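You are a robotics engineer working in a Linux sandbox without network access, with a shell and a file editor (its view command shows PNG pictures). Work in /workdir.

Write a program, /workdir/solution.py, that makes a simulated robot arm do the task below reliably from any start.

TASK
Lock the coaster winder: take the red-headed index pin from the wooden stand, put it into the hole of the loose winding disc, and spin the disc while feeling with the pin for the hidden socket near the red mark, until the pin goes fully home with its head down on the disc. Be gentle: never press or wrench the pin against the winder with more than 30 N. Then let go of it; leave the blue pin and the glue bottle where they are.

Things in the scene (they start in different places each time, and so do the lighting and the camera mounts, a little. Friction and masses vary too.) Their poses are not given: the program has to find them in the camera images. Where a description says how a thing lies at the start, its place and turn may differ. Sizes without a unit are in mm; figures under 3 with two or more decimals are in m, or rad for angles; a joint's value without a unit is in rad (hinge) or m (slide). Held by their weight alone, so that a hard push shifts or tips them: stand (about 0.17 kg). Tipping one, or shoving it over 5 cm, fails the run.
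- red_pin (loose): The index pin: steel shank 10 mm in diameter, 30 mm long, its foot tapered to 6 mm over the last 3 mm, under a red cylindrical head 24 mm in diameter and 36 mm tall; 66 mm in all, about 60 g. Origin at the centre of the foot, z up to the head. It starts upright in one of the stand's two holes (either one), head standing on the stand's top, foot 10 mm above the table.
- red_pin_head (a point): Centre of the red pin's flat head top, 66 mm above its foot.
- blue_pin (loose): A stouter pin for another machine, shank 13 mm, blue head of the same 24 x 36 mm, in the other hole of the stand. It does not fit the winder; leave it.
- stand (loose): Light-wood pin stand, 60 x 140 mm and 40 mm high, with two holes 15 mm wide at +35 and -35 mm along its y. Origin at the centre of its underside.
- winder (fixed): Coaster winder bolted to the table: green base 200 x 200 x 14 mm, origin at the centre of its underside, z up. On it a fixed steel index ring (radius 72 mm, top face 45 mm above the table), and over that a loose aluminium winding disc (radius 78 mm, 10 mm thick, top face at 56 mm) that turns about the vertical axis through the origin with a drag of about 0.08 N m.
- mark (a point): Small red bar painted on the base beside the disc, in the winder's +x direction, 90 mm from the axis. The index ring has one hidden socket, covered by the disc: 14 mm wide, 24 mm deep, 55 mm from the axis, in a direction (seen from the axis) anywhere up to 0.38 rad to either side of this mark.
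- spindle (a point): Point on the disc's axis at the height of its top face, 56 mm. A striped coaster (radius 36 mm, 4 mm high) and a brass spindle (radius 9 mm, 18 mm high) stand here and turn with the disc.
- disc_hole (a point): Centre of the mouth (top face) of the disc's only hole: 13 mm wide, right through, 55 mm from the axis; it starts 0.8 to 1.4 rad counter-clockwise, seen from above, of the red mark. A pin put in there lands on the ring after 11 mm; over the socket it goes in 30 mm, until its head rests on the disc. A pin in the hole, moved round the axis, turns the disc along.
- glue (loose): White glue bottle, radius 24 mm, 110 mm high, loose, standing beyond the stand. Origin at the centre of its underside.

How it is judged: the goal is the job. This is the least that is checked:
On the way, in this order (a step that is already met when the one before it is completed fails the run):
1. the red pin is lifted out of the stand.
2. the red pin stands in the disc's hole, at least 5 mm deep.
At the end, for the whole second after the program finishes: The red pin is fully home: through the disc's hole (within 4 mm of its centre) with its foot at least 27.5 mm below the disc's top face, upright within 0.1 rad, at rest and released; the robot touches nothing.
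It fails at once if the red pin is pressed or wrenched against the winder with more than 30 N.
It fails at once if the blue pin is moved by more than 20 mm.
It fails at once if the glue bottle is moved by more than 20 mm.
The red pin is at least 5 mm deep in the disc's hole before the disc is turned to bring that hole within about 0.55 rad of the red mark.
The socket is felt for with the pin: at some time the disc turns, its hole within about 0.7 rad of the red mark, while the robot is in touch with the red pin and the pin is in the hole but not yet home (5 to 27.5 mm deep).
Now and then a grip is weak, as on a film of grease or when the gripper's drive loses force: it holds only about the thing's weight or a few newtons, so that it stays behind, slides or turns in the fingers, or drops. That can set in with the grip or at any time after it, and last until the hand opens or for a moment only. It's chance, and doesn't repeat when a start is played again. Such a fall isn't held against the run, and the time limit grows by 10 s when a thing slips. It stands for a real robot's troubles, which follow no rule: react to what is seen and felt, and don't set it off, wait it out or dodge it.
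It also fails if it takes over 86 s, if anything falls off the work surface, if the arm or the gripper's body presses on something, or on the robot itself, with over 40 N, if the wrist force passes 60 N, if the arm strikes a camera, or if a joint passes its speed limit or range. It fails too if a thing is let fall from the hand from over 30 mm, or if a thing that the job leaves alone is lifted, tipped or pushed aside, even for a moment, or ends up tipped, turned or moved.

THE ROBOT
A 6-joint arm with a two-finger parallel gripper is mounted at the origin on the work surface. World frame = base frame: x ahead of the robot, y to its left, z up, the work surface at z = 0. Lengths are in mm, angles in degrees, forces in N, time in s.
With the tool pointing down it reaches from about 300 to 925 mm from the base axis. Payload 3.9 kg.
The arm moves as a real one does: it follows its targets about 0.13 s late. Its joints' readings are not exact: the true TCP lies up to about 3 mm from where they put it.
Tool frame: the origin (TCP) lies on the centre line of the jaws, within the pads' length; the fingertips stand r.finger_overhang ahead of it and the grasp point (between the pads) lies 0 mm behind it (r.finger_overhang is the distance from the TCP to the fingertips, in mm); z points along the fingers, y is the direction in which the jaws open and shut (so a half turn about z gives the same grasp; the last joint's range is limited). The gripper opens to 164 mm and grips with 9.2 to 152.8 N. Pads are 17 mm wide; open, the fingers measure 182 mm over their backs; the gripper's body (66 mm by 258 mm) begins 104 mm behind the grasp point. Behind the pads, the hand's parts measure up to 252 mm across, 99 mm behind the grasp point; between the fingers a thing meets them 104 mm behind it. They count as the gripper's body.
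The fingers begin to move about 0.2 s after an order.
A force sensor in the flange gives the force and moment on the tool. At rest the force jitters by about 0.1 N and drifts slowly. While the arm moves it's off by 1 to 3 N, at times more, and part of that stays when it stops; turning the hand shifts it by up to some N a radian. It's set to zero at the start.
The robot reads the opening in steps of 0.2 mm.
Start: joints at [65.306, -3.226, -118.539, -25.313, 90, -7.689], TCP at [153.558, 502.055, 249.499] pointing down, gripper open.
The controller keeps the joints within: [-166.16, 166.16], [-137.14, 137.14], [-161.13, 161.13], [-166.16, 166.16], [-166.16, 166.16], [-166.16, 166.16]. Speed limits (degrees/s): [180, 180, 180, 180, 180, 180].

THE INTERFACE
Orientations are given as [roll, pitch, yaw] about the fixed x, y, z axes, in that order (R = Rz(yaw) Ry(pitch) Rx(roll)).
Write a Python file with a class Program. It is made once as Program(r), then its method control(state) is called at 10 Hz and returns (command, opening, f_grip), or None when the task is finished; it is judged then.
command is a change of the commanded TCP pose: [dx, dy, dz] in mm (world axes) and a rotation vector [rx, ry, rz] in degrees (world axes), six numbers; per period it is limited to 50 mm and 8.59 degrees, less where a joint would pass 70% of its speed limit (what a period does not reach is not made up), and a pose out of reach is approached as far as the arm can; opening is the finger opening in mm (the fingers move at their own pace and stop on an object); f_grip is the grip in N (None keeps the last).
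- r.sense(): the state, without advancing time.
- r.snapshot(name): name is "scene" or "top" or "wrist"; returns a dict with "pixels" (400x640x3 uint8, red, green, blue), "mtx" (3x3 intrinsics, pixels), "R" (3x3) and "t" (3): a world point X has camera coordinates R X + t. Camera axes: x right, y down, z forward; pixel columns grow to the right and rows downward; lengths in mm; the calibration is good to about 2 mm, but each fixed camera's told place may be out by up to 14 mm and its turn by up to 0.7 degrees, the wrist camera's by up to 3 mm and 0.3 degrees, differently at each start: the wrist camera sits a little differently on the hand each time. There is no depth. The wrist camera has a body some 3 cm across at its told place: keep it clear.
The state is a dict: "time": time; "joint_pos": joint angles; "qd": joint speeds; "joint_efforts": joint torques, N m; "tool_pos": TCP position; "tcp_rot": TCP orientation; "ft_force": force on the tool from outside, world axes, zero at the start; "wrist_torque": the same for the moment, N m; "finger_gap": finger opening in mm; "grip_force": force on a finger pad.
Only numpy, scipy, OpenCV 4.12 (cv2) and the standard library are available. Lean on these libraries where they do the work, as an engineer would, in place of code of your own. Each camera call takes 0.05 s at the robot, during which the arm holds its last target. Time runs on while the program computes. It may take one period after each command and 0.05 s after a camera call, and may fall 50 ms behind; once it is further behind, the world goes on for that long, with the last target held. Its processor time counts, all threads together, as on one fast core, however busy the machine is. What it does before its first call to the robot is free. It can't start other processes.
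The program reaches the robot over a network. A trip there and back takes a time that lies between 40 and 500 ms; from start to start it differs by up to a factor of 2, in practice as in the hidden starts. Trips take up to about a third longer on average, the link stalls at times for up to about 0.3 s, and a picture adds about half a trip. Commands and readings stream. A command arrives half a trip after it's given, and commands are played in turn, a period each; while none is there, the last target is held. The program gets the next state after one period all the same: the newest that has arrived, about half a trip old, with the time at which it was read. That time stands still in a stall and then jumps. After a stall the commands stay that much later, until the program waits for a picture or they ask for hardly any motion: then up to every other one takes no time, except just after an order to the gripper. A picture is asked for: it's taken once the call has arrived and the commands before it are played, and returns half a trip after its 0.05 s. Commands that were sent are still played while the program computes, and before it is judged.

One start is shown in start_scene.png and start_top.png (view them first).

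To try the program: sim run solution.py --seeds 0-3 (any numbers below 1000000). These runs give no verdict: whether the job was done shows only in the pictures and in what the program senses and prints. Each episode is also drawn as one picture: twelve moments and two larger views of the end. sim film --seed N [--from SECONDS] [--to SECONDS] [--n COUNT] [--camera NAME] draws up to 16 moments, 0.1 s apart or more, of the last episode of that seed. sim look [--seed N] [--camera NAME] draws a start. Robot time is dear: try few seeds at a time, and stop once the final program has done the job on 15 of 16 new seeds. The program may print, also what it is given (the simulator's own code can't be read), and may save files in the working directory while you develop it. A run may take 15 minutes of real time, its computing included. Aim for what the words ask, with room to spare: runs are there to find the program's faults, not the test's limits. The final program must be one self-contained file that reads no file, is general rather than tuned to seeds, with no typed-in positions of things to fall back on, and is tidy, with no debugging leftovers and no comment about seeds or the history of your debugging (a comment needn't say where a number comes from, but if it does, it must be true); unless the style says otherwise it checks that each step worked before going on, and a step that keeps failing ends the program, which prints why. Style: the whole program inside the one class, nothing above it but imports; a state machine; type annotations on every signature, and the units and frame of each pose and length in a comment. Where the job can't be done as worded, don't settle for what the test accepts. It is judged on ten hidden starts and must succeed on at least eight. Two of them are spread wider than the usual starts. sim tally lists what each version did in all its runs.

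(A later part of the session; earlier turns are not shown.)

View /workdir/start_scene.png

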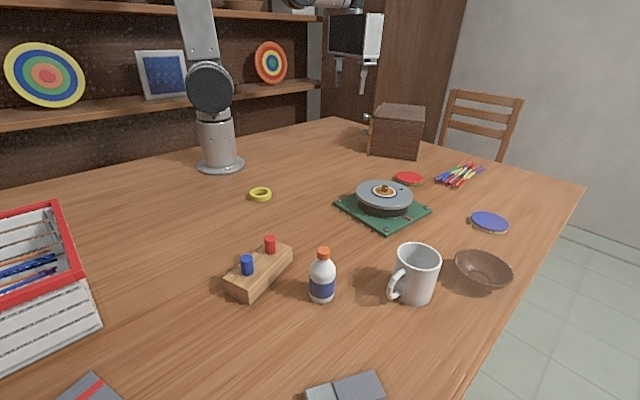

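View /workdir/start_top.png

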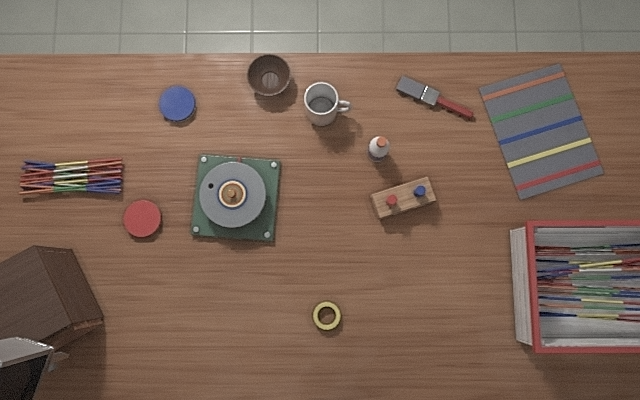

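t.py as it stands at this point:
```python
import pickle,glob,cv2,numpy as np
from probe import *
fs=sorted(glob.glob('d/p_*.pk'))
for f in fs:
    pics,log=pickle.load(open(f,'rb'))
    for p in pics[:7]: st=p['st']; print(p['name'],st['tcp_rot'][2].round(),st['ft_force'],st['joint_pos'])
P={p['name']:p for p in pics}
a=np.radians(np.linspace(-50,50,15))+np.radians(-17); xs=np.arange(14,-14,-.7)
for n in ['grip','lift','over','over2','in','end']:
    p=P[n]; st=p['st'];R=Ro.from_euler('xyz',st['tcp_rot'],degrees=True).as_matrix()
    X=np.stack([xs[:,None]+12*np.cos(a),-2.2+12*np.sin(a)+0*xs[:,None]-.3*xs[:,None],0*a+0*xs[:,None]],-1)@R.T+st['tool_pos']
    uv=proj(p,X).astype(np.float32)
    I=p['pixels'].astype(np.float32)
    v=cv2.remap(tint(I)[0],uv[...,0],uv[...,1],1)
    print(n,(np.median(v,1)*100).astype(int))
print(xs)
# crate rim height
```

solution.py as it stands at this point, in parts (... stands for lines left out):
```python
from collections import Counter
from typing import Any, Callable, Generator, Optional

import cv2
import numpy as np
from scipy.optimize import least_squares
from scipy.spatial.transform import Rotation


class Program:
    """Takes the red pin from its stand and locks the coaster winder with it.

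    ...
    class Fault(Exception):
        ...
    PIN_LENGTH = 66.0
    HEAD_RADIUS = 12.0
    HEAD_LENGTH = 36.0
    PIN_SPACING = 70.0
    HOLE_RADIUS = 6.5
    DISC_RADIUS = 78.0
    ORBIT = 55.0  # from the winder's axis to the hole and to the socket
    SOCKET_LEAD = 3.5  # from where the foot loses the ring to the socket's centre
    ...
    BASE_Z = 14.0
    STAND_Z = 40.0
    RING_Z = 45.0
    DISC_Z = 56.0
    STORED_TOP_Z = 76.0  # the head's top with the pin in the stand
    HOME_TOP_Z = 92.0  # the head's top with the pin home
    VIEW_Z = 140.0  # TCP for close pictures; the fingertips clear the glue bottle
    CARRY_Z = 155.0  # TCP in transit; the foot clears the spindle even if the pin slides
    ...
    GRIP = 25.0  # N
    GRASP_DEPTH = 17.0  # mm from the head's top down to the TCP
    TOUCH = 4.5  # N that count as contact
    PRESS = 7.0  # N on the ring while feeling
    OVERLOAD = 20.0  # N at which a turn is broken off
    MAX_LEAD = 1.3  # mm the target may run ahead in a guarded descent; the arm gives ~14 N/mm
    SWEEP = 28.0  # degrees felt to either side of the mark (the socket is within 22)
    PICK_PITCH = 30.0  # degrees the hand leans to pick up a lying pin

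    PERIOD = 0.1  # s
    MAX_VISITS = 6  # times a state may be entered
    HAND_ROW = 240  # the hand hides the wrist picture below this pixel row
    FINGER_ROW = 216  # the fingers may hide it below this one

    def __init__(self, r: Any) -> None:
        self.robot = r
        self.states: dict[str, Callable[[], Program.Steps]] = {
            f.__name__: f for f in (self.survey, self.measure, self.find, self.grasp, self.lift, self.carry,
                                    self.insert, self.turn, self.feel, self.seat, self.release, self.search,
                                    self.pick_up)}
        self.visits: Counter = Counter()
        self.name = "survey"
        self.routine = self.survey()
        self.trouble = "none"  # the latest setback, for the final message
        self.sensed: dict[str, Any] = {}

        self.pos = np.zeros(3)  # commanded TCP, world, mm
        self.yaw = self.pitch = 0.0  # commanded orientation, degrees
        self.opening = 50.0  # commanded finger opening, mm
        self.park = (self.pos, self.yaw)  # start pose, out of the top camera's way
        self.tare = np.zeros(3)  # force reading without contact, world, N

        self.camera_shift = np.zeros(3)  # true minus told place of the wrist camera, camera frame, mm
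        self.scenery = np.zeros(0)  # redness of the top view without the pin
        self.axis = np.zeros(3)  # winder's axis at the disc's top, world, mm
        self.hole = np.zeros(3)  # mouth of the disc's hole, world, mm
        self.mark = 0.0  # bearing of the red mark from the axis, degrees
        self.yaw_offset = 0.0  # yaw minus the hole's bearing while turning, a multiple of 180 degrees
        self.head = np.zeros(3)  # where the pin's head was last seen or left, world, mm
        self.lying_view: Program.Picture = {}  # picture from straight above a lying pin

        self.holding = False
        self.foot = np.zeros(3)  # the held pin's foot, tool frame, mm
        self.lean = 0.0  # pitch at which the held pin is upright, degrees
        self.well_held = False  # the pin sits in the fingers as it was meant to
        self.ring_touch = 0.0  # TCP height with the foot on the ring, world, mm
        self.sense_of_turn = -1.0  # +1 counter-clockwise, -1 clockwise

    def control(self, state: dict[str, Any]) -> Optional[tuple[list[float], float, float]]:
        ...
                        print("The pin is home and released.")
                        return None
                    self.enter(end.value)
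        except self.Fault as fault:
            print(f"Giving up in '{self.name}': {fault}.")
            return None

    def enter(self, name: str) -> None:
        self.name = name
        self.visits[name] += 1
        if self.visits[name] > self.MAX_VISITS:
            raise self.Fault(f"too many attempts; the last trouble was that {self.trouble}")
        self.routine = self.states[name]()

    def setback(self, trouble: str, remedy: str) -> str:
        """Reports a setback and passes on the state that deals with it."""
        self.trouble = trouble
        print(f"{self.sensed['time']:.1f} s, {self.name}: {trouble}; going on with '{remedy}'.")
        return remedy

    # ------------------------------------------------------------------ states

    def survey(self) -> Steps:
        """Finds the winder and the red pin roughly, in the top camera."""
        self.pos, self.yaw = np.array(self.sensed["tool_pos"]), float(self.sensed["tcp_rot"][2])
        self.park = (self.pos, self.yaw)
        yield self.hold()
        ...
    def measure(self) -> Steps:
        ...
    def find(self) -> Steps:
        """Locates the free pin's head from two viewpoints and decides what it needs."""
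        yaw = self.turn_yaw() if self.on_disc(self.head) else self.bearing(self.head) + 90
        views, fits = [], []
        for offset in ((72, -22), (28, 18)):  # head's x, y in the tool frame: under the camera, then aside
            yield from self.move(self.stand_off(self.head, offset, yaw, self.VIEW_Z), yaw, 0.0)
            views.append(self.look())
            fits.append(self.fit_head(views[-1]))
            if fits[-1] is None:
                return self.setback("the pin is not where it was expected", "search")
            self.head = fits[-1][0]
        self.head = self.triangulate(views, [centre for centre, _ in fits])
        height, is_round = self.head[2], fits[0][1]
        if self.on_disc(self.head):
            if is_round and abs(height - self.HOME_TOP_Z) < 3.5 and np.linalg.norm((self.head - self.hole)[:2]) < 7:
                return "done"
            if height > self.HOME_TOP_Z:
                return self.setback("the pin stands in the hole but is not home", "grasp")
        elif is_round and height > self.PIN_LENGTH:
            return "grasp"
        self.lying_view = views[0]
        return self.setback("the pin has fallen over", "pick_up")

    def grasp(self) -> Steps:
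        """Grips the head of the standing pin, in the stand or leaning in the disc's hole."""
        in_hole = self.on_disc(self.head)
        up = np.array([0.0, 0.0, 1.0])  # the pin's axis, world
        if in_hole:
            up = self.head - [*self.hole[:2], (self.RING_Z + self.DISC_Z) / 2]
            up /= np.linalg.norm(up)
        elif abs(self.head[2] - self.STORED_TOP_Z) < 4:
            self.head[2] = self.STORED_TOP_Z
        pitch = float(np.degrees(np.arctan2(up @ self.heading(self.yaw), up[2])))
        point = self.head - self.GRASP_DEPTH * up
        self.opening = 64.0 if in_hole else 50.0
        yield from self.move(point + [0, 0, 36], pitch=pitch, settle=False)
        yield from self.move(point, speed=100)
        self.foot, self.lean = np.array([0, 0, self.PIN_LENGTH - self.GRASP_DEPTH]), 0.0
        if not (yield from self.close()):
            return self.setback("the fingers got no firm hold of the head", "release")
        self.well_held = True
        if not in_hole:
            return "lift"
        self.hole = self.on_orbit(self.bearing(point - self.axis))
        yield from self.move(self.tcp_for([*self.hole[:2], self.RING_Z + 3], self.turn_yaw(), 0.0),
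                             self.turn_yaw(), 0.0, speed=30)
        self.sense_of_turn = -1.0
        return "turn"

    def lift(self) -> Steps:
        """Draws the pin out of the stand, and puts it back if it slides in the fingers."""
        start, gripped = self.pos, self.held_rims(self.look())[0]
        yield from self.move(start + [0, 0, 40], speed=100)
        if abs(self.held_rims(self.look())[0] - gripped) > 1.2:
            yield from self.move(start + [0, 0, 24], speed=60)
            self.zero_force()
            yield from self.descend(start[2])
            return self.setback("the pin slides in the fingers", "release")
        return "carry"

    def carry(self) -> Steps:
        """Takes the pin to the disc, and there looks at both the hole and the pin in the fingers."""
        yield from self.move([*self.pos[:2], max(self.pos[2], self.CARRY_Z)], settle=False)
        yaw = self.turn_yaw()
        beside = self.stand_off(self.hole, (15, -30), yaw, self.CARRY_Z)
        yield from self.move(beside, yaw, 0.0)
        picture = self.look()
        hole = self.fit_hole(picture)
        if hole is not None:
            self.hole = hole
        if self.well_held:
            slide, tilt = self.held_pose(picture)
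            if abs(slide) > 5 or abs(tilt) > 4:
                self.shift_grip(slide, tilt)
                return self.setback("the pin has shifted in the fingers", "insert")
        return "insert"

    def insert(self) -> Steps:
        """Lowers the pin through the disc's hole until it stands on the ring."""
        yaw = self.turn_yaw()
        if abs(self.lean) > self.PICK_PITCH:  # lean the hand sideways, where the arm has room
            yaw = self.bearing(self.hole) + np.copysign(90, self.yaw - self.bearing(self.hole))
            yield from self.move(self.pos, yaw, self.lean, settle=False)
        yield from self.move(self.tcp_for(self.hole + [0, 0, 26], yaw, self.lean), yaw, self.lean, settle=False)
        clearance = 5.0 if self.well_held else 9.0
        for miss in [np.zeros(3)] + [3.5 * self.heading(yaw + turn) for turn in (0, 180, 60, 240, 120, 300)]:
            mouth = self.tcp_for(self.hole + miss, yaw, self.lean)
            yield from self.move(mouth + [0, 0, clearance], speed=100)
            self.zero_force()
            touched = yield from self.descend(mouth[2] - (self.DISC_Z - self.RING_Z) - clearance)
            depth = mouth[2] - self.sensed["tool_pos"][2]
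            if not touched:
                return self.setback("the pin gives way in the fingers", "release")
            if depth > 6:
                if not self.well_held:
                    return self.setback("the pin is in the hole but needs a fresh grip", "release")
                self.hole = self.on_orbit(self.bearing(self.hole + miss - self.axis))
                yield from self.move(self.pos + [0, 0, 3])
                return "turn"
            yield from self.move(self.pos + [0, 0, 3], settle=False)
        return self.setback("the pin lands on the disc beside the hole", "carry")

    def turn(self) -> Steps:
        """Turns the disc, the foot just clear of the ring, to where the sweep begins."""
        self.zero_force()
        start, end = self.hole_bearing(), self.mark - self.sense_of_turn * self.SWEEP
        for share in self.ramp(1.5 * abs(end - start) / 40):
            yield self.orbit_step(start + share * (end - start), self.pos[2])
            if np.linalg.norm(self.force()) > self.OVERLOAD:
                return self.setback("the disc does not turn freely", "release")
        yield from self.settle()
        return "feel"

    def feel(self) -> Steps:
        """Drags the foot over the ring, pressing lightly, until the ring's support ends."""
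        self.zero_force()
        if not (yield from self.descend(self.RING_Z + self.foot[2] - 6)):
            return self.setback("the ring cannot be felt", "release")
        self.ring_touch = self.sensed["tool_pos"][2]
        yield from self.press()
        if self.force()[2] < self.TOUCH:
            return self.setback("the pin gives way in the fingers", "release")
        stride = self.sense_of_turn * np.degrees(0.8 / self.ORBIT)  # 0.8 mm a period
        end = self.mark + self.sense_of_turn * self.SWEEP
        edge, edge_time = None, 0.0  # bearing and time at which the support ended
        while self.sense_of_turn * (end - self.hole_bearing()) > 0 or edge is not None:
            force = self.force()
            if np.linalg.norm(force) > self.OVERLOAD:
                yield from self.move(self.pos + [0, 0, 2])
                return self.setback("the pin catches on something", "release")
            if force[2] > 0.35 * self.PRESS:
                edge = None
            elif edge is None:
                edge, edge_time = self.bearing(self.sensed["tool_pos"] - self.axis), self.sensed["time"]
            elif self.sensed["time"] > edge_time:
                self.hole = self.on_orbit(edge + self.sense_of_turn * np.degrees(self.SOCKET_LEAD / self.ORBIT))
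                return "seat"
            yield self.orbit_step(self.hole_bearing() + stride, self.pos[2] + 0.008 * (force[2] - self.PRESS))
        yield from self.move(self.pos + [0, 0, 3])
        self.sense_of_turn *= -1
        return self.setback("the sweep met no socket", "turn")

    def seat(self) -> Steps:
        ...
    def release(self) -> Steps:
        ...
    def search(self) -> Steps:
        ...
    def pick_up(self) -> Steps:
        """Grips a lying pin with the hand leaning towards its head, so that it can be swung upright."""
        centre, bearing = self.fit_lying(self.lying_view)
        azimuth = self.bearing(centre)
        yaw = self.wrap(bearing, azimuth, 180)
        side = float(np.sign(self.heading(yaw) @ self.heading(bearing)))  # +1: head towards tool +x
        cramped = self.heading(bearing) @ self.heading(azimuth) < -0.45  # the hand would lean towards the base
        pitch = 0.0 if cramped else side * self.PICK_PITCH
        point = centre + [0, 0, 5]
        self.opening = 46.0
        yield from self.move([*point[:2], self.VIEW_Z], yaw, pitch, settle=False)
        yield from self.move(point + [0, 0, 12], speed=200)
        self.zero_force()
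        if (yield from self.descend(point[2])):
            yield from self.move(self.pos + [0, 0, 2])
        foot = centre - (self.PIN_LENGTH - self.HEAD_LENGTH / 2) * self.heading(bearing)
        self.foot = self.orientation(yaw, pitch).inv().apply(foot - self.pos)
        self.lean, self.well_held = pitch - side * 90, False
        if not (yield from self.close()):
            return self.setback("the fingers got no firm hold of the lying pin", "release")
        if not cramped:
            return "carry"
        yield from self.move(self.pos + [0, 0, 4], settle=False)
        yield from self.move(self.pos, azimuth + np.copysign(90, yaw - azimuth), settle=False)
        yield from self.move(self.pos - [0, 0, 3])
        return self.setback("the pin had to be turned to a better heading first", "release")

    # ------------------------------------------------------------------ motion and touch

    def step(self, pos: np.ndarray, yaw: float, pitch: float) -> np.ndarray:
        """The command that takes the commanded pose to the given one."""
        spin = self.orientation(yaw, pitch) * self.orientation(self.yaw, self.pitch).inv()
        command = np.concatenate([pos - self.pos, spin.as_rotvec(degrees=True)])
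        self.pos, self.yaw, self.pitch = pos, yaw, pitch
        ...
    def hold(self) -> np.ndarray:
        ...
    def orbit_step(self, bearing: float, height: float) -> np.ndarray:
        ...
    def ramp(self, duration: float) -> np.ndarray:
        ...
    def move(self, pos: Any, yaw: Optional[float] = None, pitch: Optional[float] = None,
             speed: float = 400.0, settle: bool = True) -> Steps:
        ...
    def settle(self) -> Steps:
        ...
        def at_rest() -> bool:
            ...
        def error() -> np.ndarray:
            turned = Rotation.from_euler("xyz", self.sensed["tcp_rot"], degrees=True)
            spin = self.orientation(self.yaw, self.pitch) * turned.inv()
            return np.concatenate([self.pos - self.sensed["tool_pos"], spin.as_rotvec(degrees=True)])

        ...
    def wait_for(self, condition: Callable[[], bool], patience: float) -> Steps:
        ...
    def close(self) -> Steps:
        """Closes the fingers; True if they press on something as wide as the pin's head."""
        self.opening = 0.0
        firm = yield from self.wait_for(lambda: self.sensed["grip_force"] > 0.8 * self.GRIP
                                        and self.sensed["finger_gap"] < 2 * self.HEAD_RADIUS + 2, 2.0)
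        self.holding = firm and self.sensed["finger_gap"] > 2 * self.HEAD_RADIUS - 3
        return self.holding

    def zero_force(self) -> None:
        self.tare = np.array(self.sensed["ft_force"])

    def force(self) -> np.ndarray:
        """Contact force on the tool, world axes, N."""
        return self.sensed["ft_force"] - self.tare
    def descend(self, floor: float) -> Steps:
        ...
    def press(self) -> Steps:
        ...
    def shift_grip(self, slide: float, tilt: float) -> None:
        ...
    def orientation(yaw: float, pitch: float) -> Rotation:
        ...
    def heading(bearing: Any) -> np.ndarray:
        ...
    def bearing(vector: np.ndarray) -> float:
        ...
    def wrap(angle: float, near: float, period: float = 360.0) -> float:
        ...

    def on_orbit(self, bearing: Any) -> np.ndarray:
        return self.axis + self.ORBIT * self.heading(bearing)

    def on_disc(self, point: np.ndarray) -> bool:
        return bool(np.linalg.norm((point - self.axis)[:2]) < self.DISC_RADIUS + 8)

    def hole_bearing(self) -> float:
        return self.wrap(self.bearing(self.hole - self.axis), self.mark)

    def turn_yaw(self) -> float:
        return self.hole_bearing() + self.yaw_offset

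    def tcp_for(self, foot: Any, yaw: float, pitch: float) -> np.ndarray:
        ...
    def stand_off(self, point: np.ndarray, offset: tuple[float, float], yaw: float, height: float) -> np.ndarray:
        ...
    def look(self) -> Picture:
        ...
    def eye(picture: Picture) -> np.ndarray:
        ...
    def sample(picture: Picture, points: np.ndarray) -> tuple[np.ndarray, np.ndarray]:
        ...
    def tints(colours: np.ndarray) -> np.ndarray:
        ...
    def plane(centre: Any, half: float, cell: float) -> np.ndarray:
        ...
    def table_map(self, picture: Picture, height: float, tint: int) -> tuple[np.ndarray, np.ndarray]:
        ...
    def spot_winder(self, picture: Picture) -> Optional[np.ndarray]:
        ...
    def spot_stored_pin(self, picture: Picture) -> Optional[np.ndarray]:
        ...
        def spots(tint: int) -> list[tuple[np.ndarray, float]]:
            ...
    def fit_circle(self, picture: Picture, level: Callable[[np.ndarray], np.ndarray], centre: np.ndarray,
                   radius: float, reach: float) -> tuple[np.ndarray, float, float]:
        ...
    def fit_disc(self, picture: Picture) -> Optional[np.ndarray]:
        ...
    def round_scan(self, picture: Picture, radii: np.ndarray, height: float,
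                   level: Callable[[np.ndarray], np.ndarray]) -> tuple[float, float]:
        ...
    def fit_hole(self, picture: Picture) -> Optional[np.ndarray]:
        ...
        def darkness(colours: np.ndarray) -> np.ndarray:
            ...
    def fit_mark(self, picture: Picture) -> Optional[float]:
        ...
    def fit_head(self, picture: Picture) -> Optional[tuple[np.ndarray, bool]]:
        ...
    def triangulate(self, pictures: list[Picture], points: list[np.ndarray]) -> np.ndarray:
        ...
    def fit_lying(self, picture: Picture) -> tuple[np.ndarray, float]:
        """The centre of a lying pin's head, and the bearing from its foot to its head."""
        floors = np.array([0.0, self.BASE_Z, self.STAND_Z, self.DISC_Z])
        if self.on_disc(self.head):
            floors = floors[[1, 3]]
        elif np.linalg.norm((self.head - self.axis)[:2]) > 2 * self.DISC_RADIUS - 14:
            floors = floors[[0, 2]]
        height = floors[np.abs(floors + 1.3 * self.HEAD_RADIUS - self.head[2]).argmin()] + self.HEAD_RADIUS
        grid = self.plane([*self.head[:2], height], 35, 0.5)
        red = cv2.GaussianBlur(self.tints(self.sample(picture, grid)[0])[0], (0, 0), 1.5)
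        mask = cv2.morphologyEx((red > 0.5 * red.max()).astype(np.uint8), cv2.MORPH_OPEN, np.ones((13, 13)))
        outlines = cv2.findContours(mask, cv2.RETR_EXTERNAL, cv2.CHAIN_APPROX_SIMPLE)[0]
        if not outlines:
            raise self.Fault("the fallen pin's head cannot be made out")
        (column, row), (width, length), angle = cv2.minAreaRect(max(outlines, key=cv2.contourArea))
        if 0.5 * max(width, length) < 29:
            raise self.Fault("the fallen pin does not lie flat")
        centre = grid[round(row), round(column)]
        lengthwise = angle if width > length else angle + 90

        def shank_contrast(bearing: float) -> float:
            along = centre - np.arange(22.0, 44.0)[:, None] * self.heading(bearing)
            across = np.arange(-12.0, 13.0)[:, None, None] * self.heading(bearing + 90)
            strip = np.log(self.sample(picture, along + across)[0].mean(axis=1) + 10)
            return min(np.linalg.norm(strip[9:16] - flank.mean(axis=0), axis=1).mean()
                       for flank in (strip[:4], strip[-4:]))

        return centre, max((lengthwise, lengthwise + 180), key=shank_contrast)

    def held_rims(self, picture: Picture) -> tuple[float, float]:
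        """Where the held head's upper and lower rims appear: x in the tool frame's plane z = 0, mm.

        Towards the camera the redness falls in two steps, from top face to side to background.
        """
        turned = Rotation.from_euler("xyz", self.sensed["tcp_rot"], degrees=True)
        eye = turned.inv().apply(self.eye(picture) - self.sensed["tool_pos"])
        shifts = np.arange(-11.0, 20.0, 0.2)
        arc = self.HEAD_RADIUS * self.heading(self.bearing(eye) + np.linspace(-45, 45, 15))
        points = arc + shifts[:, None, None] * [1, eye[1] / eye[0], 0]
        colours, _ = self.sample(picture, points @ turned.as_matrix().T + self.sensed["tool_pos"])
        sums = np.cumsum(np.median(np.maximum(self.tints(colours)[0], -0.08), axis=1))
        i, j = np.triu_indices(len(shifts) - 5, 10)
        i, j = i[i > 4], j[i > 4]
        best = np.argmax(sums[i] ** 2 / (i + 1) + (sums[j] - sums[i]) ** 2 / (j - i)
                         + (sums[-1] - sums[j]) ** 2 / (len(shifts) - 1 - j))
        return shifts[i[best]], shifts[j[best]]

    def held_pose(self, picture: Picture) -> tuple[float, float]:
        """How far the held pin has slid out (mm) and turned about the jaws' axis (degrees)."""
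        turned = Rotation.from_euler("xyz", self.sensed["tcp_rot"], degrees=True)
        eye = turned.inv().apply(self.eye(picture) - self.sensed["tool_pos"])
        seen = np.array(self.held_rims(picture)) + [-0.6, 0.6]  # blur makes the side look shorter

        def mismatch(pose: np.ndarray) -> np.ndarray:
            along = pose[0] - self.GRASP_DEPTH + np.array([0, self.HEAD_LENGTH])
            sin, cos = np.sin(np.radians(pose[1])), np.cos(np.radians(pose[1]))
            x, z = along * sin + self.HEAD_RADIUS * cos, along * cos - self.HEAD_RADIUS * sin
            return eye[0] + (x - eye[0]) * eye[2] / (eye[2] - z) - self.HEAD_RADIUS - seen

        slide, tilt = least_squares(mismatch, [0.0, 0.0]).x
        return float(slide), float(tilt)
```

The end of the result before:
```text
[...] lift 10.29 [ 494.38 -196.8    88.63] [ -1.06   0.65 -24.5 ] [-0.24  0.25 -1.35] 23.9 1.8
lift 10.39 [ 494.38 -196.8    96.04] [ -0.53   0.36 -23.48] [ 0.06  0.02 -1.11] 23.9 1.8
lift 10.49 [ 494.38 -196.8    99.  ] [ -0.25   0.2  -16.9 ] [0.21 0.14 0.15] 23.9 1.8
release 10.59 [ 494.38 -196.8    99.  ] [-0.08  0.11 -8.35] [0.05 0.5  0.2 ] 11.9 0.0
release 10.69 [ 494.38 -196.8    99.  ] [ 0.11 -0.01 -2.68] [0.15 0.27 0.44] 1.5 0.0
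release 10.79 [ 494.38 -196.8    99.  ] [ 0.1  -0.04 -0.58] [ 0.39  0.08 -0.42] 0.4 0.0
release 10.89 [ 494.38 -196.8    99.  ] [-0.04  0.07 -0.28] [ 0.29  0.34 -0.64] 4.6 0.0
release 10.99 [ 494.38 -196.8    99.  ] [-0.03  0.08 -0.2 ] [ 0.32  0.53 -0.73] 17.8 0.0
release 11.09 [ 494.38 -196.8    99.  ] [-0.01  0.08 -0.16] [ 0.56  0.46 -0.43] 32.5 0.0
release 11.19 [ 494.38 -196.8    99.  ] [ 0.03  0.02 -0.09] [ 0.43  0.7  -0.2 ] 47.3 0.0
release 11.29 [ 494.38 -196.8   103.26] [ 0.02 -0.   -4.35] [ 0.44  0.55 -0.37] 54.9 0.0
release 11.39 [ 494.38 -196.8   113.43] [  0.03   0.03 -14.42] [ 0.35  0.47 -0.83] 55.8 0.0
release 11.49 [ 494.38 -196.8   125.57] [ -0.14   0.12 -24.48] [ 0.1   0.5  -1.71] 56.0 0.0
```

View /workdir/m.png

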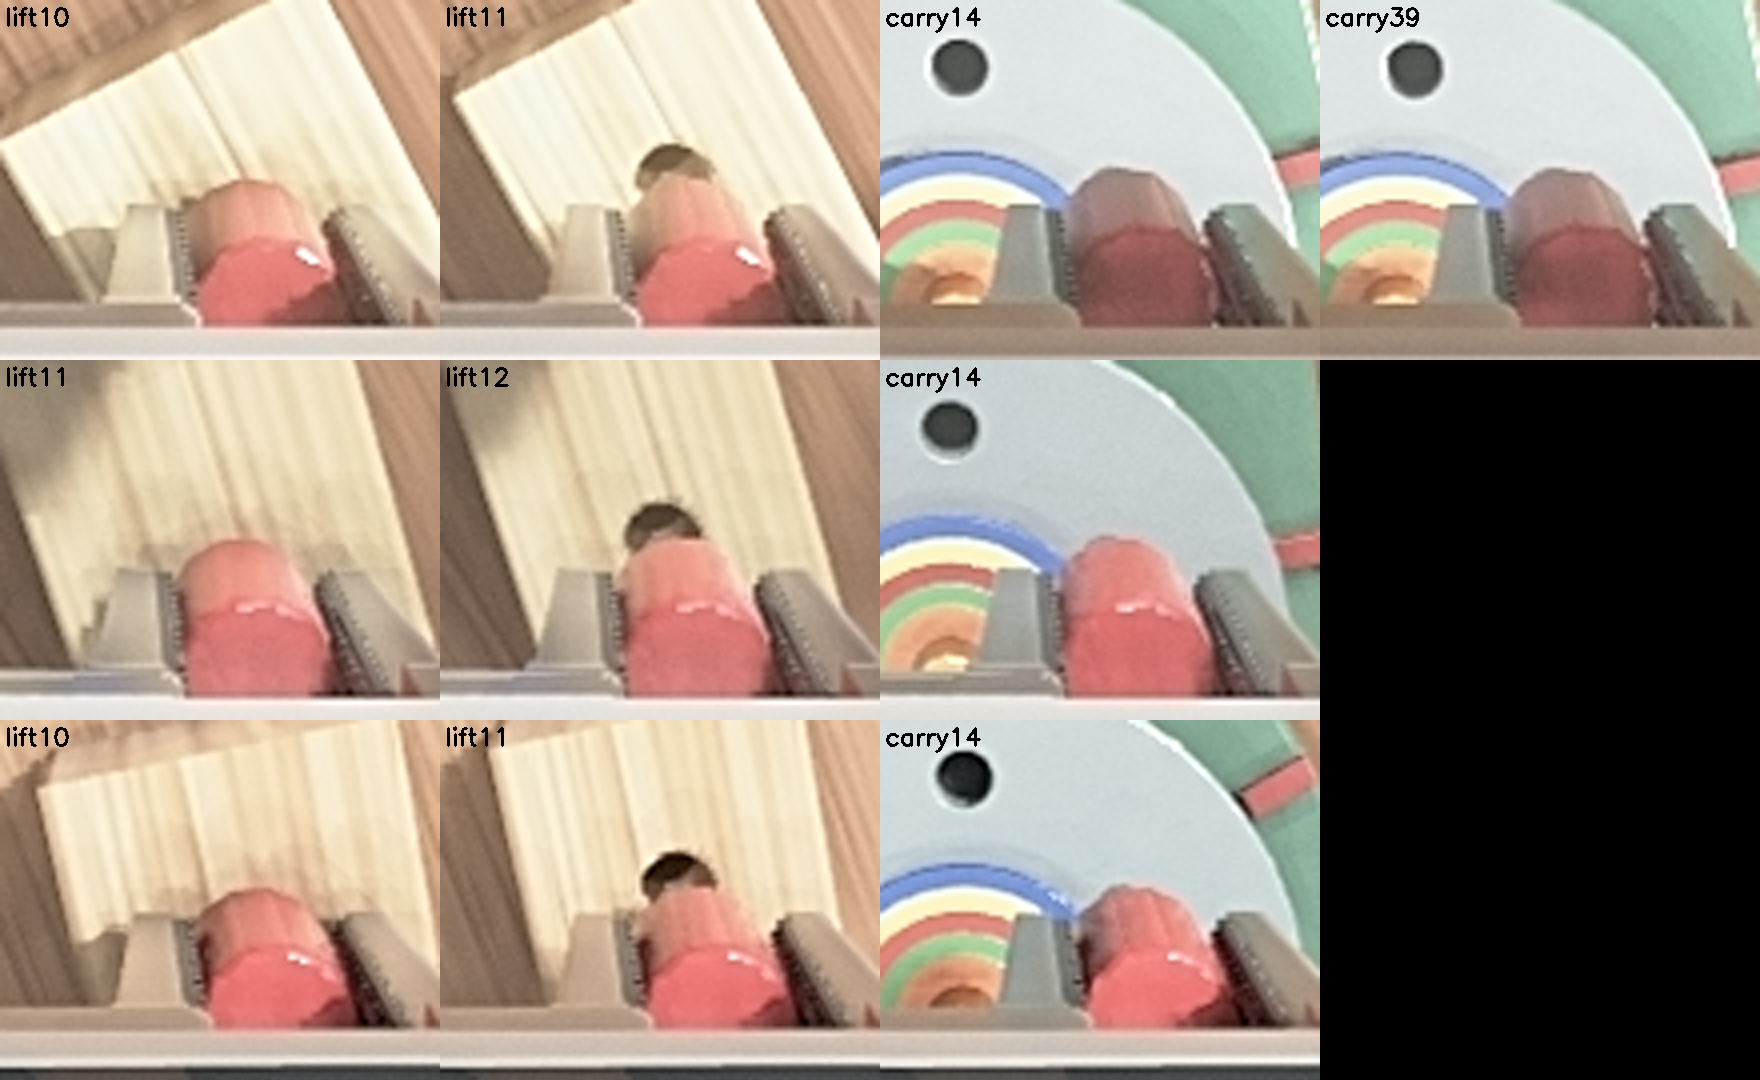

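```bash
cd /workdir; cat > t.py <<'E'
import pickle,glob,cv2,numpy as np
from solution import *
from scipy.ndimage import gaussian_filter1d as gf
np.set_printoptions(precision=1,suppress=True,linewidth=200)
P=Program(None)
seen=set()
for f in sorted(glob.glob('d/p_????????????.pk')):
    pics,log=pickle.load(open(f,'rb'))
    key=tuple(pics[-1]['axis'].round(0))
    if key in seen: continue
    seen.add(key); out=[]
    for p in pics:
        if p['name'][:4] not in('lift','carr'): continue
        p['t']=p['t']-p['shift']; P.sensed=p['st']
        t,b=P.held_rims(p)
        turned = Rotation.from_euler("xyz", P.sensed["tcp_rot"], degrees=True)
        eye = turned.inv().apply(P.eye(p) - P.sensed["tool_pos"])
        sh=np.arange(-11,20,.1); arc=12*P.heading(P.bearing(eye)+np.linspace(-40,40,15))
        c,_=P.sample(p,(arc+sh[:,None,None]*[1,eye[1]/eye[0],0])@turned.as_matrix().T+P.sensed['tool_pos'])
        g=np.median(gf(np.log(c[...,1]+10),4,axis=0,order=1),axis=1)
        pk=lambda x0,a,b:sh[np.argmax(np.where((sh>x0-a)&(sh<x0+b),g,-9))]
        out.append('%s %.1f %.1f | %.1f %.1f'%(p['name'],t,b,pk(t,2,1.5),pk(b,1.5,3)))
    print(f[-9:-3],'   '.join(out[:5]))
E
python3 t.py
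```

```text
848295 lift10 -5.0 3.6 | -4.7 4.1   lift11 -4.8 4.0 | -4.8 2.5   carry14 -4.4 4.4 | -4.7 4.3
848450 lift10 -4.8 3.8 | -5.1 4.4   lift11 -4.2 3.8 | -5.1 2.7   carry14 -4.0 4.2 | -5.0 5.0
848654 lift11 -4.8 4.2 | -5.2 3.9   lift12 -4.8 5.0 | -5.0 6.7   carry14 -4.2 4.4 | -4.0 4.3
881672 lift10 -5.0 3.8 | -5.0 4.1   lift11 -4.8 3.8 | -4.8 3.7   carry14 -4.0 4.4 | -4.6 4.6
882218 lift11 -4.4 4.2 | -4.7 4.3   lift12 -3.8 4.4 | -4.4 3.1   carry14 -3.6 4.4 | -4.6 4.8
883832 lift10 -5.0 3.2 | -5.2 4.0   lift16 -4.8 3.4 | -4.9 4.0   lift17 -4.6 3.8 | -4.7 3.0   carry20 -3.6 3.8 | -4.5 4.0
887950 lift10 -5.0 3.6 | -5.0 3.8   lift11 -4.8 3.8 | -5.2 2.4   carry14 -4.6 3.6 | -4.6 4.0
889362 lift11 -5.0 3.4 | -5.5 4.0   lift17 -5.0 3.4 | -5.4 4.0   lift18 -4.8 3.4 | -5.3 3.2   carry21 -4.4 4.0 | -4.7 4.3
890568 lift10 -5.0 3.2 | -5.4 4.2   lift11 -5.0 2.2 | -5.3 4.0   carry14 -3.2 4.8 | -3.4 5.7   carry39 -3.6 4.4 | -3.5 5.3   carry68 -3.2 5.0 | -3.3 5.9
```

```bash
cd /workdir; python3 - <<'E'
s=open('solution.py').read()
def rep(a,b):
    global s
    assert s.count(a)==1,a
    s=s.replace(a,b)
def between(a,b,new):
    global s
    i=s.index(a); j=s.index(b,i); s=s[:i]+new+s[j:]
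rep("from scipy.optimize","from scipy.ndimage import gaussian_filter1d\nfrom scipy.optimize")
rep("    MAX_VISITS = 6  # times a state may be entered\n","")
rep("""                                    self.insert, self.turn, self.feel, self.seat, self.release, self.search,
                                    self.pick_up)}
        self.visits: Counter = Counter()
""","""                                    self.insert, self.gauge, self.turn, self.feel, self.seat, self.release,
                                    self.search, self.pick_up)}
        self.troubles: Counter = Counter()  # how often each setback has happened
""")
rep("""        self.trouble = "none"  # the latest setback, for the final message\n""","")
rep("""        self.ring_touch = 0.0""","""        self.gauged = False  # the foot's height has been checked by touch since the pin was gripped
        self.ring_touch = 0.0""")
between("    def enter(","    # ------------------------------------------------------------------ states",'''    def enter(self, name: str) -> None:
        self.name, self.routine = name, self.states[name]()

    def setback(self, trouble: str, remedy: str, retries: int = 3) -> str:
        """Reports a setback and passes on the state that deals with it, unless it keeps happening."""
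        self.troubles[trouble] += 1
        if self.troubles[trouble] > retries:
            raise self.Fault(f"{trouble}, {retries + 1} times over")
        print(f"{self.sensed['time']:.1f} s, {self.name}: {trouble}; going on with '{remedy}'.")
        return remedy

''')
between("        if self.on_disc(self.head):\n            if is_round","        self.lying_view = views[0]",'''        if self.in_hole():
            if height > self.HOME_TOP_Z + 5:
                return self.setback("the pin stands in the hole but is not home", "grasp")
            if is_round and np.linalg.norm((self.head - self.hole)[:2]) < 7:
                return "done"
        elif is_round and height > (self.HOME_TOP_Z if self.on_disc(self.head) else self.PIN_LENGTH - 4):
            return "grasp"
''')
rep("        in_hole = self.on_disc(self.head)\n","        in_hole = self.in_hole()\n")
rep('''        yield from self.move(self.tcp_for([*self.hole[:2], self.RING_Z + 3], self.turn_yaw(), 0.0),
                             self.turn_yaw(), 0.0, speed=30)
''','''        foot = [*self.hole[:2], max(self.head[2] - self.PIN_LENGTH * up[2] + 2, self.RING_Z + 1)]
        yield from self.move(self.tcp_for(foot, self.turn_yaw(), 0.0), self.turn_yaw(), 0.0, speed=30)
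''')
rep("        if abs(self.held_rims(self.look())[0] - gripped) > 1.2:\n            yield from self.move(start + [0, 0, 24], speed=60)",
    "        if abs(self.held_rims(self.look())[0] - gripped) > 1.0 or self.grip_is_weak():\n            yield from self.move(start + [0, 0, 24], speed=80)")
rep('"the pin slides in the fingers"','"the pin is not held firmly"')
rep("abs(slide) > 5 or abs(tilt) > 4:\n                self.shift_grip(slide, tilt)","abs(slide) > 3.5 or abs(tilt) > 4:\n                self.shift_grip(slide, tilt if abs(tilt) > 4 else 0.0)")
between("        yaw = self.turn_yaw()\n        if abs(self.lean)","    def turn(",'''        yaw = self.turn_yaw()
        if abs(self.lean) > self.PICK_PITCH:  # lean the hand sideways, where the arm has room
            yaw = self.bearing(self.hole) + np.copysign(90, self.yaw - self.bearing(self.hole))
            yield from self.move(self.pos, yaw, self.lean, settle=False)
        hover = self.tcp_for(self.hole + [0, 0, 26], yaw, self.lean)
        yield from self.move([*hover[:2], min(hover[2], self.pos[2])], yaw, self.lean, settle=False)
        for miss in [np.zeros(3)] + [4 * self.heading(yaw + turn) for turn in (0, 180, 60, 240, 120, 300)]:
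            mouth = self.tcp_for(self.hole + miss, yaw, self.lean)
            yield from self.move(mouth + [0, 0, 3 if self.gauged else 8], speed=100)
            self.zero_force()
            if not (yield from self.descend(mouth[2] - (self.DISC_Z - self.RING_Z) - 7)):
                return self.setback("the pin gives way in the fingers", "release")
            depth = mouth[2] - self.sensed["tool_pos"][2]
            if depth > 7.5:
                if not self.well_held:
                    return self.setback("the pin is in the hole but needs a fresh grip", "release")
                self.hole = self.on_orbit(self.bearing(self.hole + miss - self.axis))
                yield from self.move(self.pos + [0, 0, 3])
                return "turn"
            if not self.gauged:
                return self.setback("the pin stops short", "gauge")
            yield from self.move([*self.pos[:2], mouth[2] + 3], settle=False)
        return self.setback("the pin lands on the disc beside the hole", "carry", retries=1)

    def gauge(self) -> Steps:
        """Touches the disc's top with the foot, to tell a missed hole from a pin that has slid out."""
        yield from self.move(self.pos + [0, 0, self.DISC_Z - self.RING_Z + 3], settle=False)
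        on_top = self.tcp_for(self.on_orbit(self.hole_bearing() + 18), self.yaw, self.pitch)
        yield from self.move([*on_top[:2], self.pos[2]])
        self.zero_force()
        if (yield from self.descend(on_top[2] - 6)):
            slide = self.sensed["tool_pos"][2] - on_top[2]
        else:
            slide = -6.0
        self.foot = self.foot + self.orientation(self.yaw, self.pitch).inv().apply([0, 0, -slide])
        self.gauged, self.well_held = True, self.well_held and abs(slide) < 3.5
        yield from self.move(self.pos + [0, 0, 4], settle=False)
        return "insert"

''')
rep('''                return self.setback("the disc does not turn freely", "release")
''','''                return self.setback("the disc does not turn freely", "release")
            if self.grip_is_weak():
                return self.setback("the grip has weakened", "release")
''')
rep('''                return self.setback("the pin catches on something", "release")
''','''                return self.setback("the pin catches on something", "release")
            if self.grip_is_weak():
                return self.setback("the grip has weakened", "release")
''')
rep("self.RING_Z + self.foot[2] - 6","self.RING_Z + self.foot[2] - 7")
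rep('''        self.opening = 0.0
        firm''','''        self.opening, self.gauged = 0.0, False
        firm''')
rep('''    def zero_force(''','''    def grip_is_weak(self) -> bool:
        return self.sensed["grip_force"] < 0.4 * self.GRIP

    def zero_force(''')
rep('''    def hole_bearing(''','''    def in_hole(self) -> bool:
        """Whether the head was seen where it is with the shank in the disc's hole."""
        return (np.linalg.norm((self.head - self.hole)[:2]) < 36
                and self.HOME_TOP_Z - 5 < self.head[2] < self.RING_Z + self.PIN_LENGTH + 6)

    def hole_bearing(''')
between("        self.opening = 46.0\n","    # ------------------------------------------------------------------ motion",'''        self.opening = 42.0
        yield from self.move([*point[:2], self.VIEW_Z], yaw, pitch, settle=False)
        yield from self.move(point + [0, 0, 17], speed=200)
        self.zero_force()
        if (yield from self.descend(point[2])):
            yield from self.move(self.pos + [0, 0, 1.5])
        blocked = self.pos[2] > point[2] + 5  # a finger has landed on something low beside the pin
        foot = centre - (self.PIN_LENGTH - self.HEAD_LENGTH / 2) * self.heading(bearing)
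        self.foot = self.orientation(yaw, pitch).inv().apply(foot - self.pos)
        self.lean, self.well_held = pitch - side * 90, False
        if not (yield from self.close()):
            return self.setback("the fingers got no firm hold of the lying pin", "release")
        if not (cramped or blocked):
            return "carry"
        aside = 25 * self.heading(self.bearing(centre - self.axis)) * (not self.on_disc(centre))
        self.head = centre + aside
        yield from self.move(self.pos + aside + [0, 0, 3], speed=80, settle=False)
        if cramped:
            yield from self.move(self.pos, azimuth + np.copysign(90, yaw - azimuth), settle=False)
        yield from self.move(self.pos - [0, 0, 2])
        return self.setback("the lying pin had to be moved to a better place first", "release")

''')
between("        Towards the camera the redness","    def held_pose",'''        Towards the camera the redness falls in two steps, from top face to side to background.
        Colour finds the steps roughly; brightness, which is sharper, places them.
        """
        turned, eye = self.hand_view(picture)
        shifts = np.arange(-11.0, 20.0, 0.2)
        arc = self.HEAD_RADIUS * self.heading(self.bearing(eye) + np.linspace(-40, 40, 15))
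        points = arc + shifts[:, None, None] * [1, eye[1] / eye[0], 0]
        colours, _ = self.sample(picture, points @ turned.as_matrix().T + self.sensed["tool_pos"])
        sums = np.cumsum(np.median(np.maximum(self.tints(colours)[0], -0.08), axis=1))
        i, j = np.triu_indices(len(shifts) - 5, 10)
        i, j = i[i > 4], j[i > 4]
        best = np.argmax(sums[i] ** 2 / (i + 1) + (sums[j] - sums[i]) ** 2 / (j - i)
                         + (sums[-1] - sums[j]) ** 2 / (len(shifts) - 1 - j))
        slope = np.median(gaussian_filter1d(np.log(colours[..., 1] + 10), 2, axis=0, order=1), axis=1)
        upper, lower = (shifts[np.where(np.abs(shifts - rough) < 1.8, slope, -np.inf).argmax()]
                        for rough in (shifts[i[best]] - 0.4, shifts[j[best]] + 0.4))
        return upper, lower

    def hand_view(self, picture: Picture) -> tuple[Rotation, np.ndarray]:
        """The resting hand's sensed orientation, and the wrist camera's place in the tool frame, mm."""
        turned = Rotation.from_euler("xyz", self.sensed["tcp_rot"], degrees=True)
        return turned, turned.inv().apply(self.eye(picture) - self.sensed["tool_pos"])

''')
between('''        turned = Rotation.from_euler("xyz", self.sensed["tcp_rot"], degrees=True)
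        eye = turned.inv().apply(self.eye(picture) - self.sensed["tool_pos"])
        seen''',"\n        def mismatch",'''        _, eye = self.hand_view(picture)
        seen = np.array(self.held_rims(picture)) + [-0.4, 0.4]  # the side looks a little shorter than it is
''')
open('solution.py','w').write(s)
E
sed -i 's/st\[.time.\]>84 and len(s.log)%20==0/84<st["time"]<84.11/' dbg_tail.py
cat > mk.sh <<'E'
# mk.sh state ticks_in opening nticks  (the grip force reading is faked, as with grease)
cat solution.py dbg_tail.py > dbg.py
[ -n "$1" ] && cat >> dbg.py <<F
class Inj(Dbg):
    k=0
    def control(s,st):
        if $2<s.k<=$2+$4+8: st=dict(st,grip_force=25.)
        return super().control(st)
    def inject(s,out):
        if s.name=='$1' or s.k>$2: s.k+=1
        if out[1]>0 and s.k>$2: s.k=99999
        if $2<s.k<=$2+$4: return out[0],$3,25
        return out
Program=Inj
F
true
E
bash mk.sh feel 20 24.6 999; sim run dbg.py --seeds 105;  bash mk.sh turn 4 40 999; sim run dbg.py --seeds 101; bash mk.sh insert 5 25.0 1; sim run dbg.py --seeds 103
```

```text
seed 105: ran (52.98 s)
  peaks (forces smoothed over 0.04 s; joint_speed as a share of its limit): {'wrist_N': 11.21, 'joint_speed': 0.39}
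  printed:
     tri [ 586.96 -244.61   75.98] dhole [ -26.55 -450.53]
     held [-0.87 -0.87]
    25.9 s, seat: there is no socket where the support ended; going on with 'turn'.
    28.6 s, feel: the ring cannot be felt; going on with 'release'.
     tri [631.68 181.16 106.58] dhole [-0.2  -1.71]
    31.9 s, find: the pin stands in the hole but is not home; going on with 'grasp'.
     tri [632.14 143.55  91.02] dhole [-1.04  0.28]
    The pin is home and released.
    measure@0.1 (78.0 0.97) (78.0 1.00) (6.3 1.00) find@4.9 (11.6 0.96) (11.5 0.99) grasp@8.1 lift@10.2 rims[-5.   3.8] rims[-5.2  2.6] carry@11.5 (6.1 0.86) rims[-4.6  4. ] insert@14.2 turn@19.8 feel@21.3 seat@23.7 turn@25.9 feel@26.6 release@28.6 find@29.9 (12.1 0.93) (12.1 0.88) grasp@31.9 turn@34.6 feel@35.0 seat@42.8 release@47.9 find@49.5 (11.4 0.94) (11.5 0.88)
    shift [-1.83 -0.34 -0.12] mark -5.0 sock -14.2 ring 89.5 {'insert': 8.4, 'turn': 1.8, 'feel': 11.5, 'seat': 7.1} _179921917320.pk
seed 105 drawn, picture: /workdir/pics/film_19_105.png
1 run
seed 101: ran (58.61 s)
  peaks (forces smoothed over 0.04 s; joint_speed as a share of its limit): {'wrist_N': 19.74, 'joint_speed': 0.39}
  printed:
     tri [ 546.2  -197.73   74.25] dhole [ -66.05 -464.05]
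     held [ 0.24 -1.02]
    23.0 s, feel: the ring cannot be felt; going on with 'release'.
     tri [632.93 239.5  100.04] dhole [ 2.91 -6.48]
    26.2 s, find: the pin stands in the hole but is not home; going on with 'grasp'.
    29.8 s, grasp: the fingers got no firm hold of the head; going on with 'release'.
     tri [633.75 236.38  98.77] dhole [ 3.74 -9.6 ]
    32.8 s, find: the pin stands in the hole but is not home; going on with 'grasp'.
    36.3 s, grasp: the fingers got no firm hold of the head; going on with 'release'.
     tri [634.32 234.51  98.08] dhole [  4.31 -11.47]
    39.3 s, find: the pin stands in the hole but is not home; going on with 'grasp'.
    42.8 s, grasp: the fingers got no firm hold of the head; going on with 'release'.
     tri [634.44 232.39  93.96] dhole [  4.43 -13.59]
    45.8 s, find: the pin has fallen over; going on with 'pick_up'.
     lying (array([631.44, 236.39,  68.  ]), 302.15229415893555)
    52.6 s, pick_up: the fingers got no firm hold of the lying pin; going on with 'release'.
     tri [632.14 235.08  99.13] dhole [  2.13 -10.9 ]
    Giving up in 'find': the pin stands in the hole but is not home, 4 times over.
    measure@0.1 (78.1 1.00) (78.1 0.97) (6.3 1.00) find@4.9 (11.4 1.00) (11.4 0.97) grasp@8.2 lift@10.4 rims[-5.   4.2] rims[-5.   3.8] carry@11.4 (5.9 0.79) rims[-4.4  4.4] insert@14.1 turn@19.7 feel@21.1 release@23.0 find@24.2 (11.2 0.97) (12.4 0.68) grasp@26.2 release@29.8 find@30.8 (11.2 0.79) (12.4 0.65) grasp@32.8 release@36.3 find@37.3 (11.2 0.74) (12.6 0.65) grasp@39.3 release@42.8 find@43.8 (11.2 0.71) (13.3 0.58) pick_up@45.8 release@52.6 find@53.9 (12.3 0.58) (12.4 0.62)
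    shift [ 0.39 -2.66 -0.03] mark -1.0 sock 28.0 ring 0.0 {'insert': 8.2, 'turn': 2.5, 'feel': 1.3} _179921926148.pk
seed 101 drawn, picture: /workdir/pics/film_20_101.png
1 run
seed 103: stopped at 15.13 s: the force at the wrist passed 60 N (15.13 s)
  peaks (forces smoothed over 0.04 s; joint_speed as a share of its limit): {'wrist_N': 60.46, 'joint_speed': 0.42}
  printed:
     tri [ 429.8  -281.53   76.16] dhole [ -28.62 -355.29]
     held [-1.85  0.34]
    14.6 s, insert: the pin slipped out of the fingers; going on with 'release'.
seed 103 drawn, picture: /workdir/pics/film_21_103.png
1 run
```

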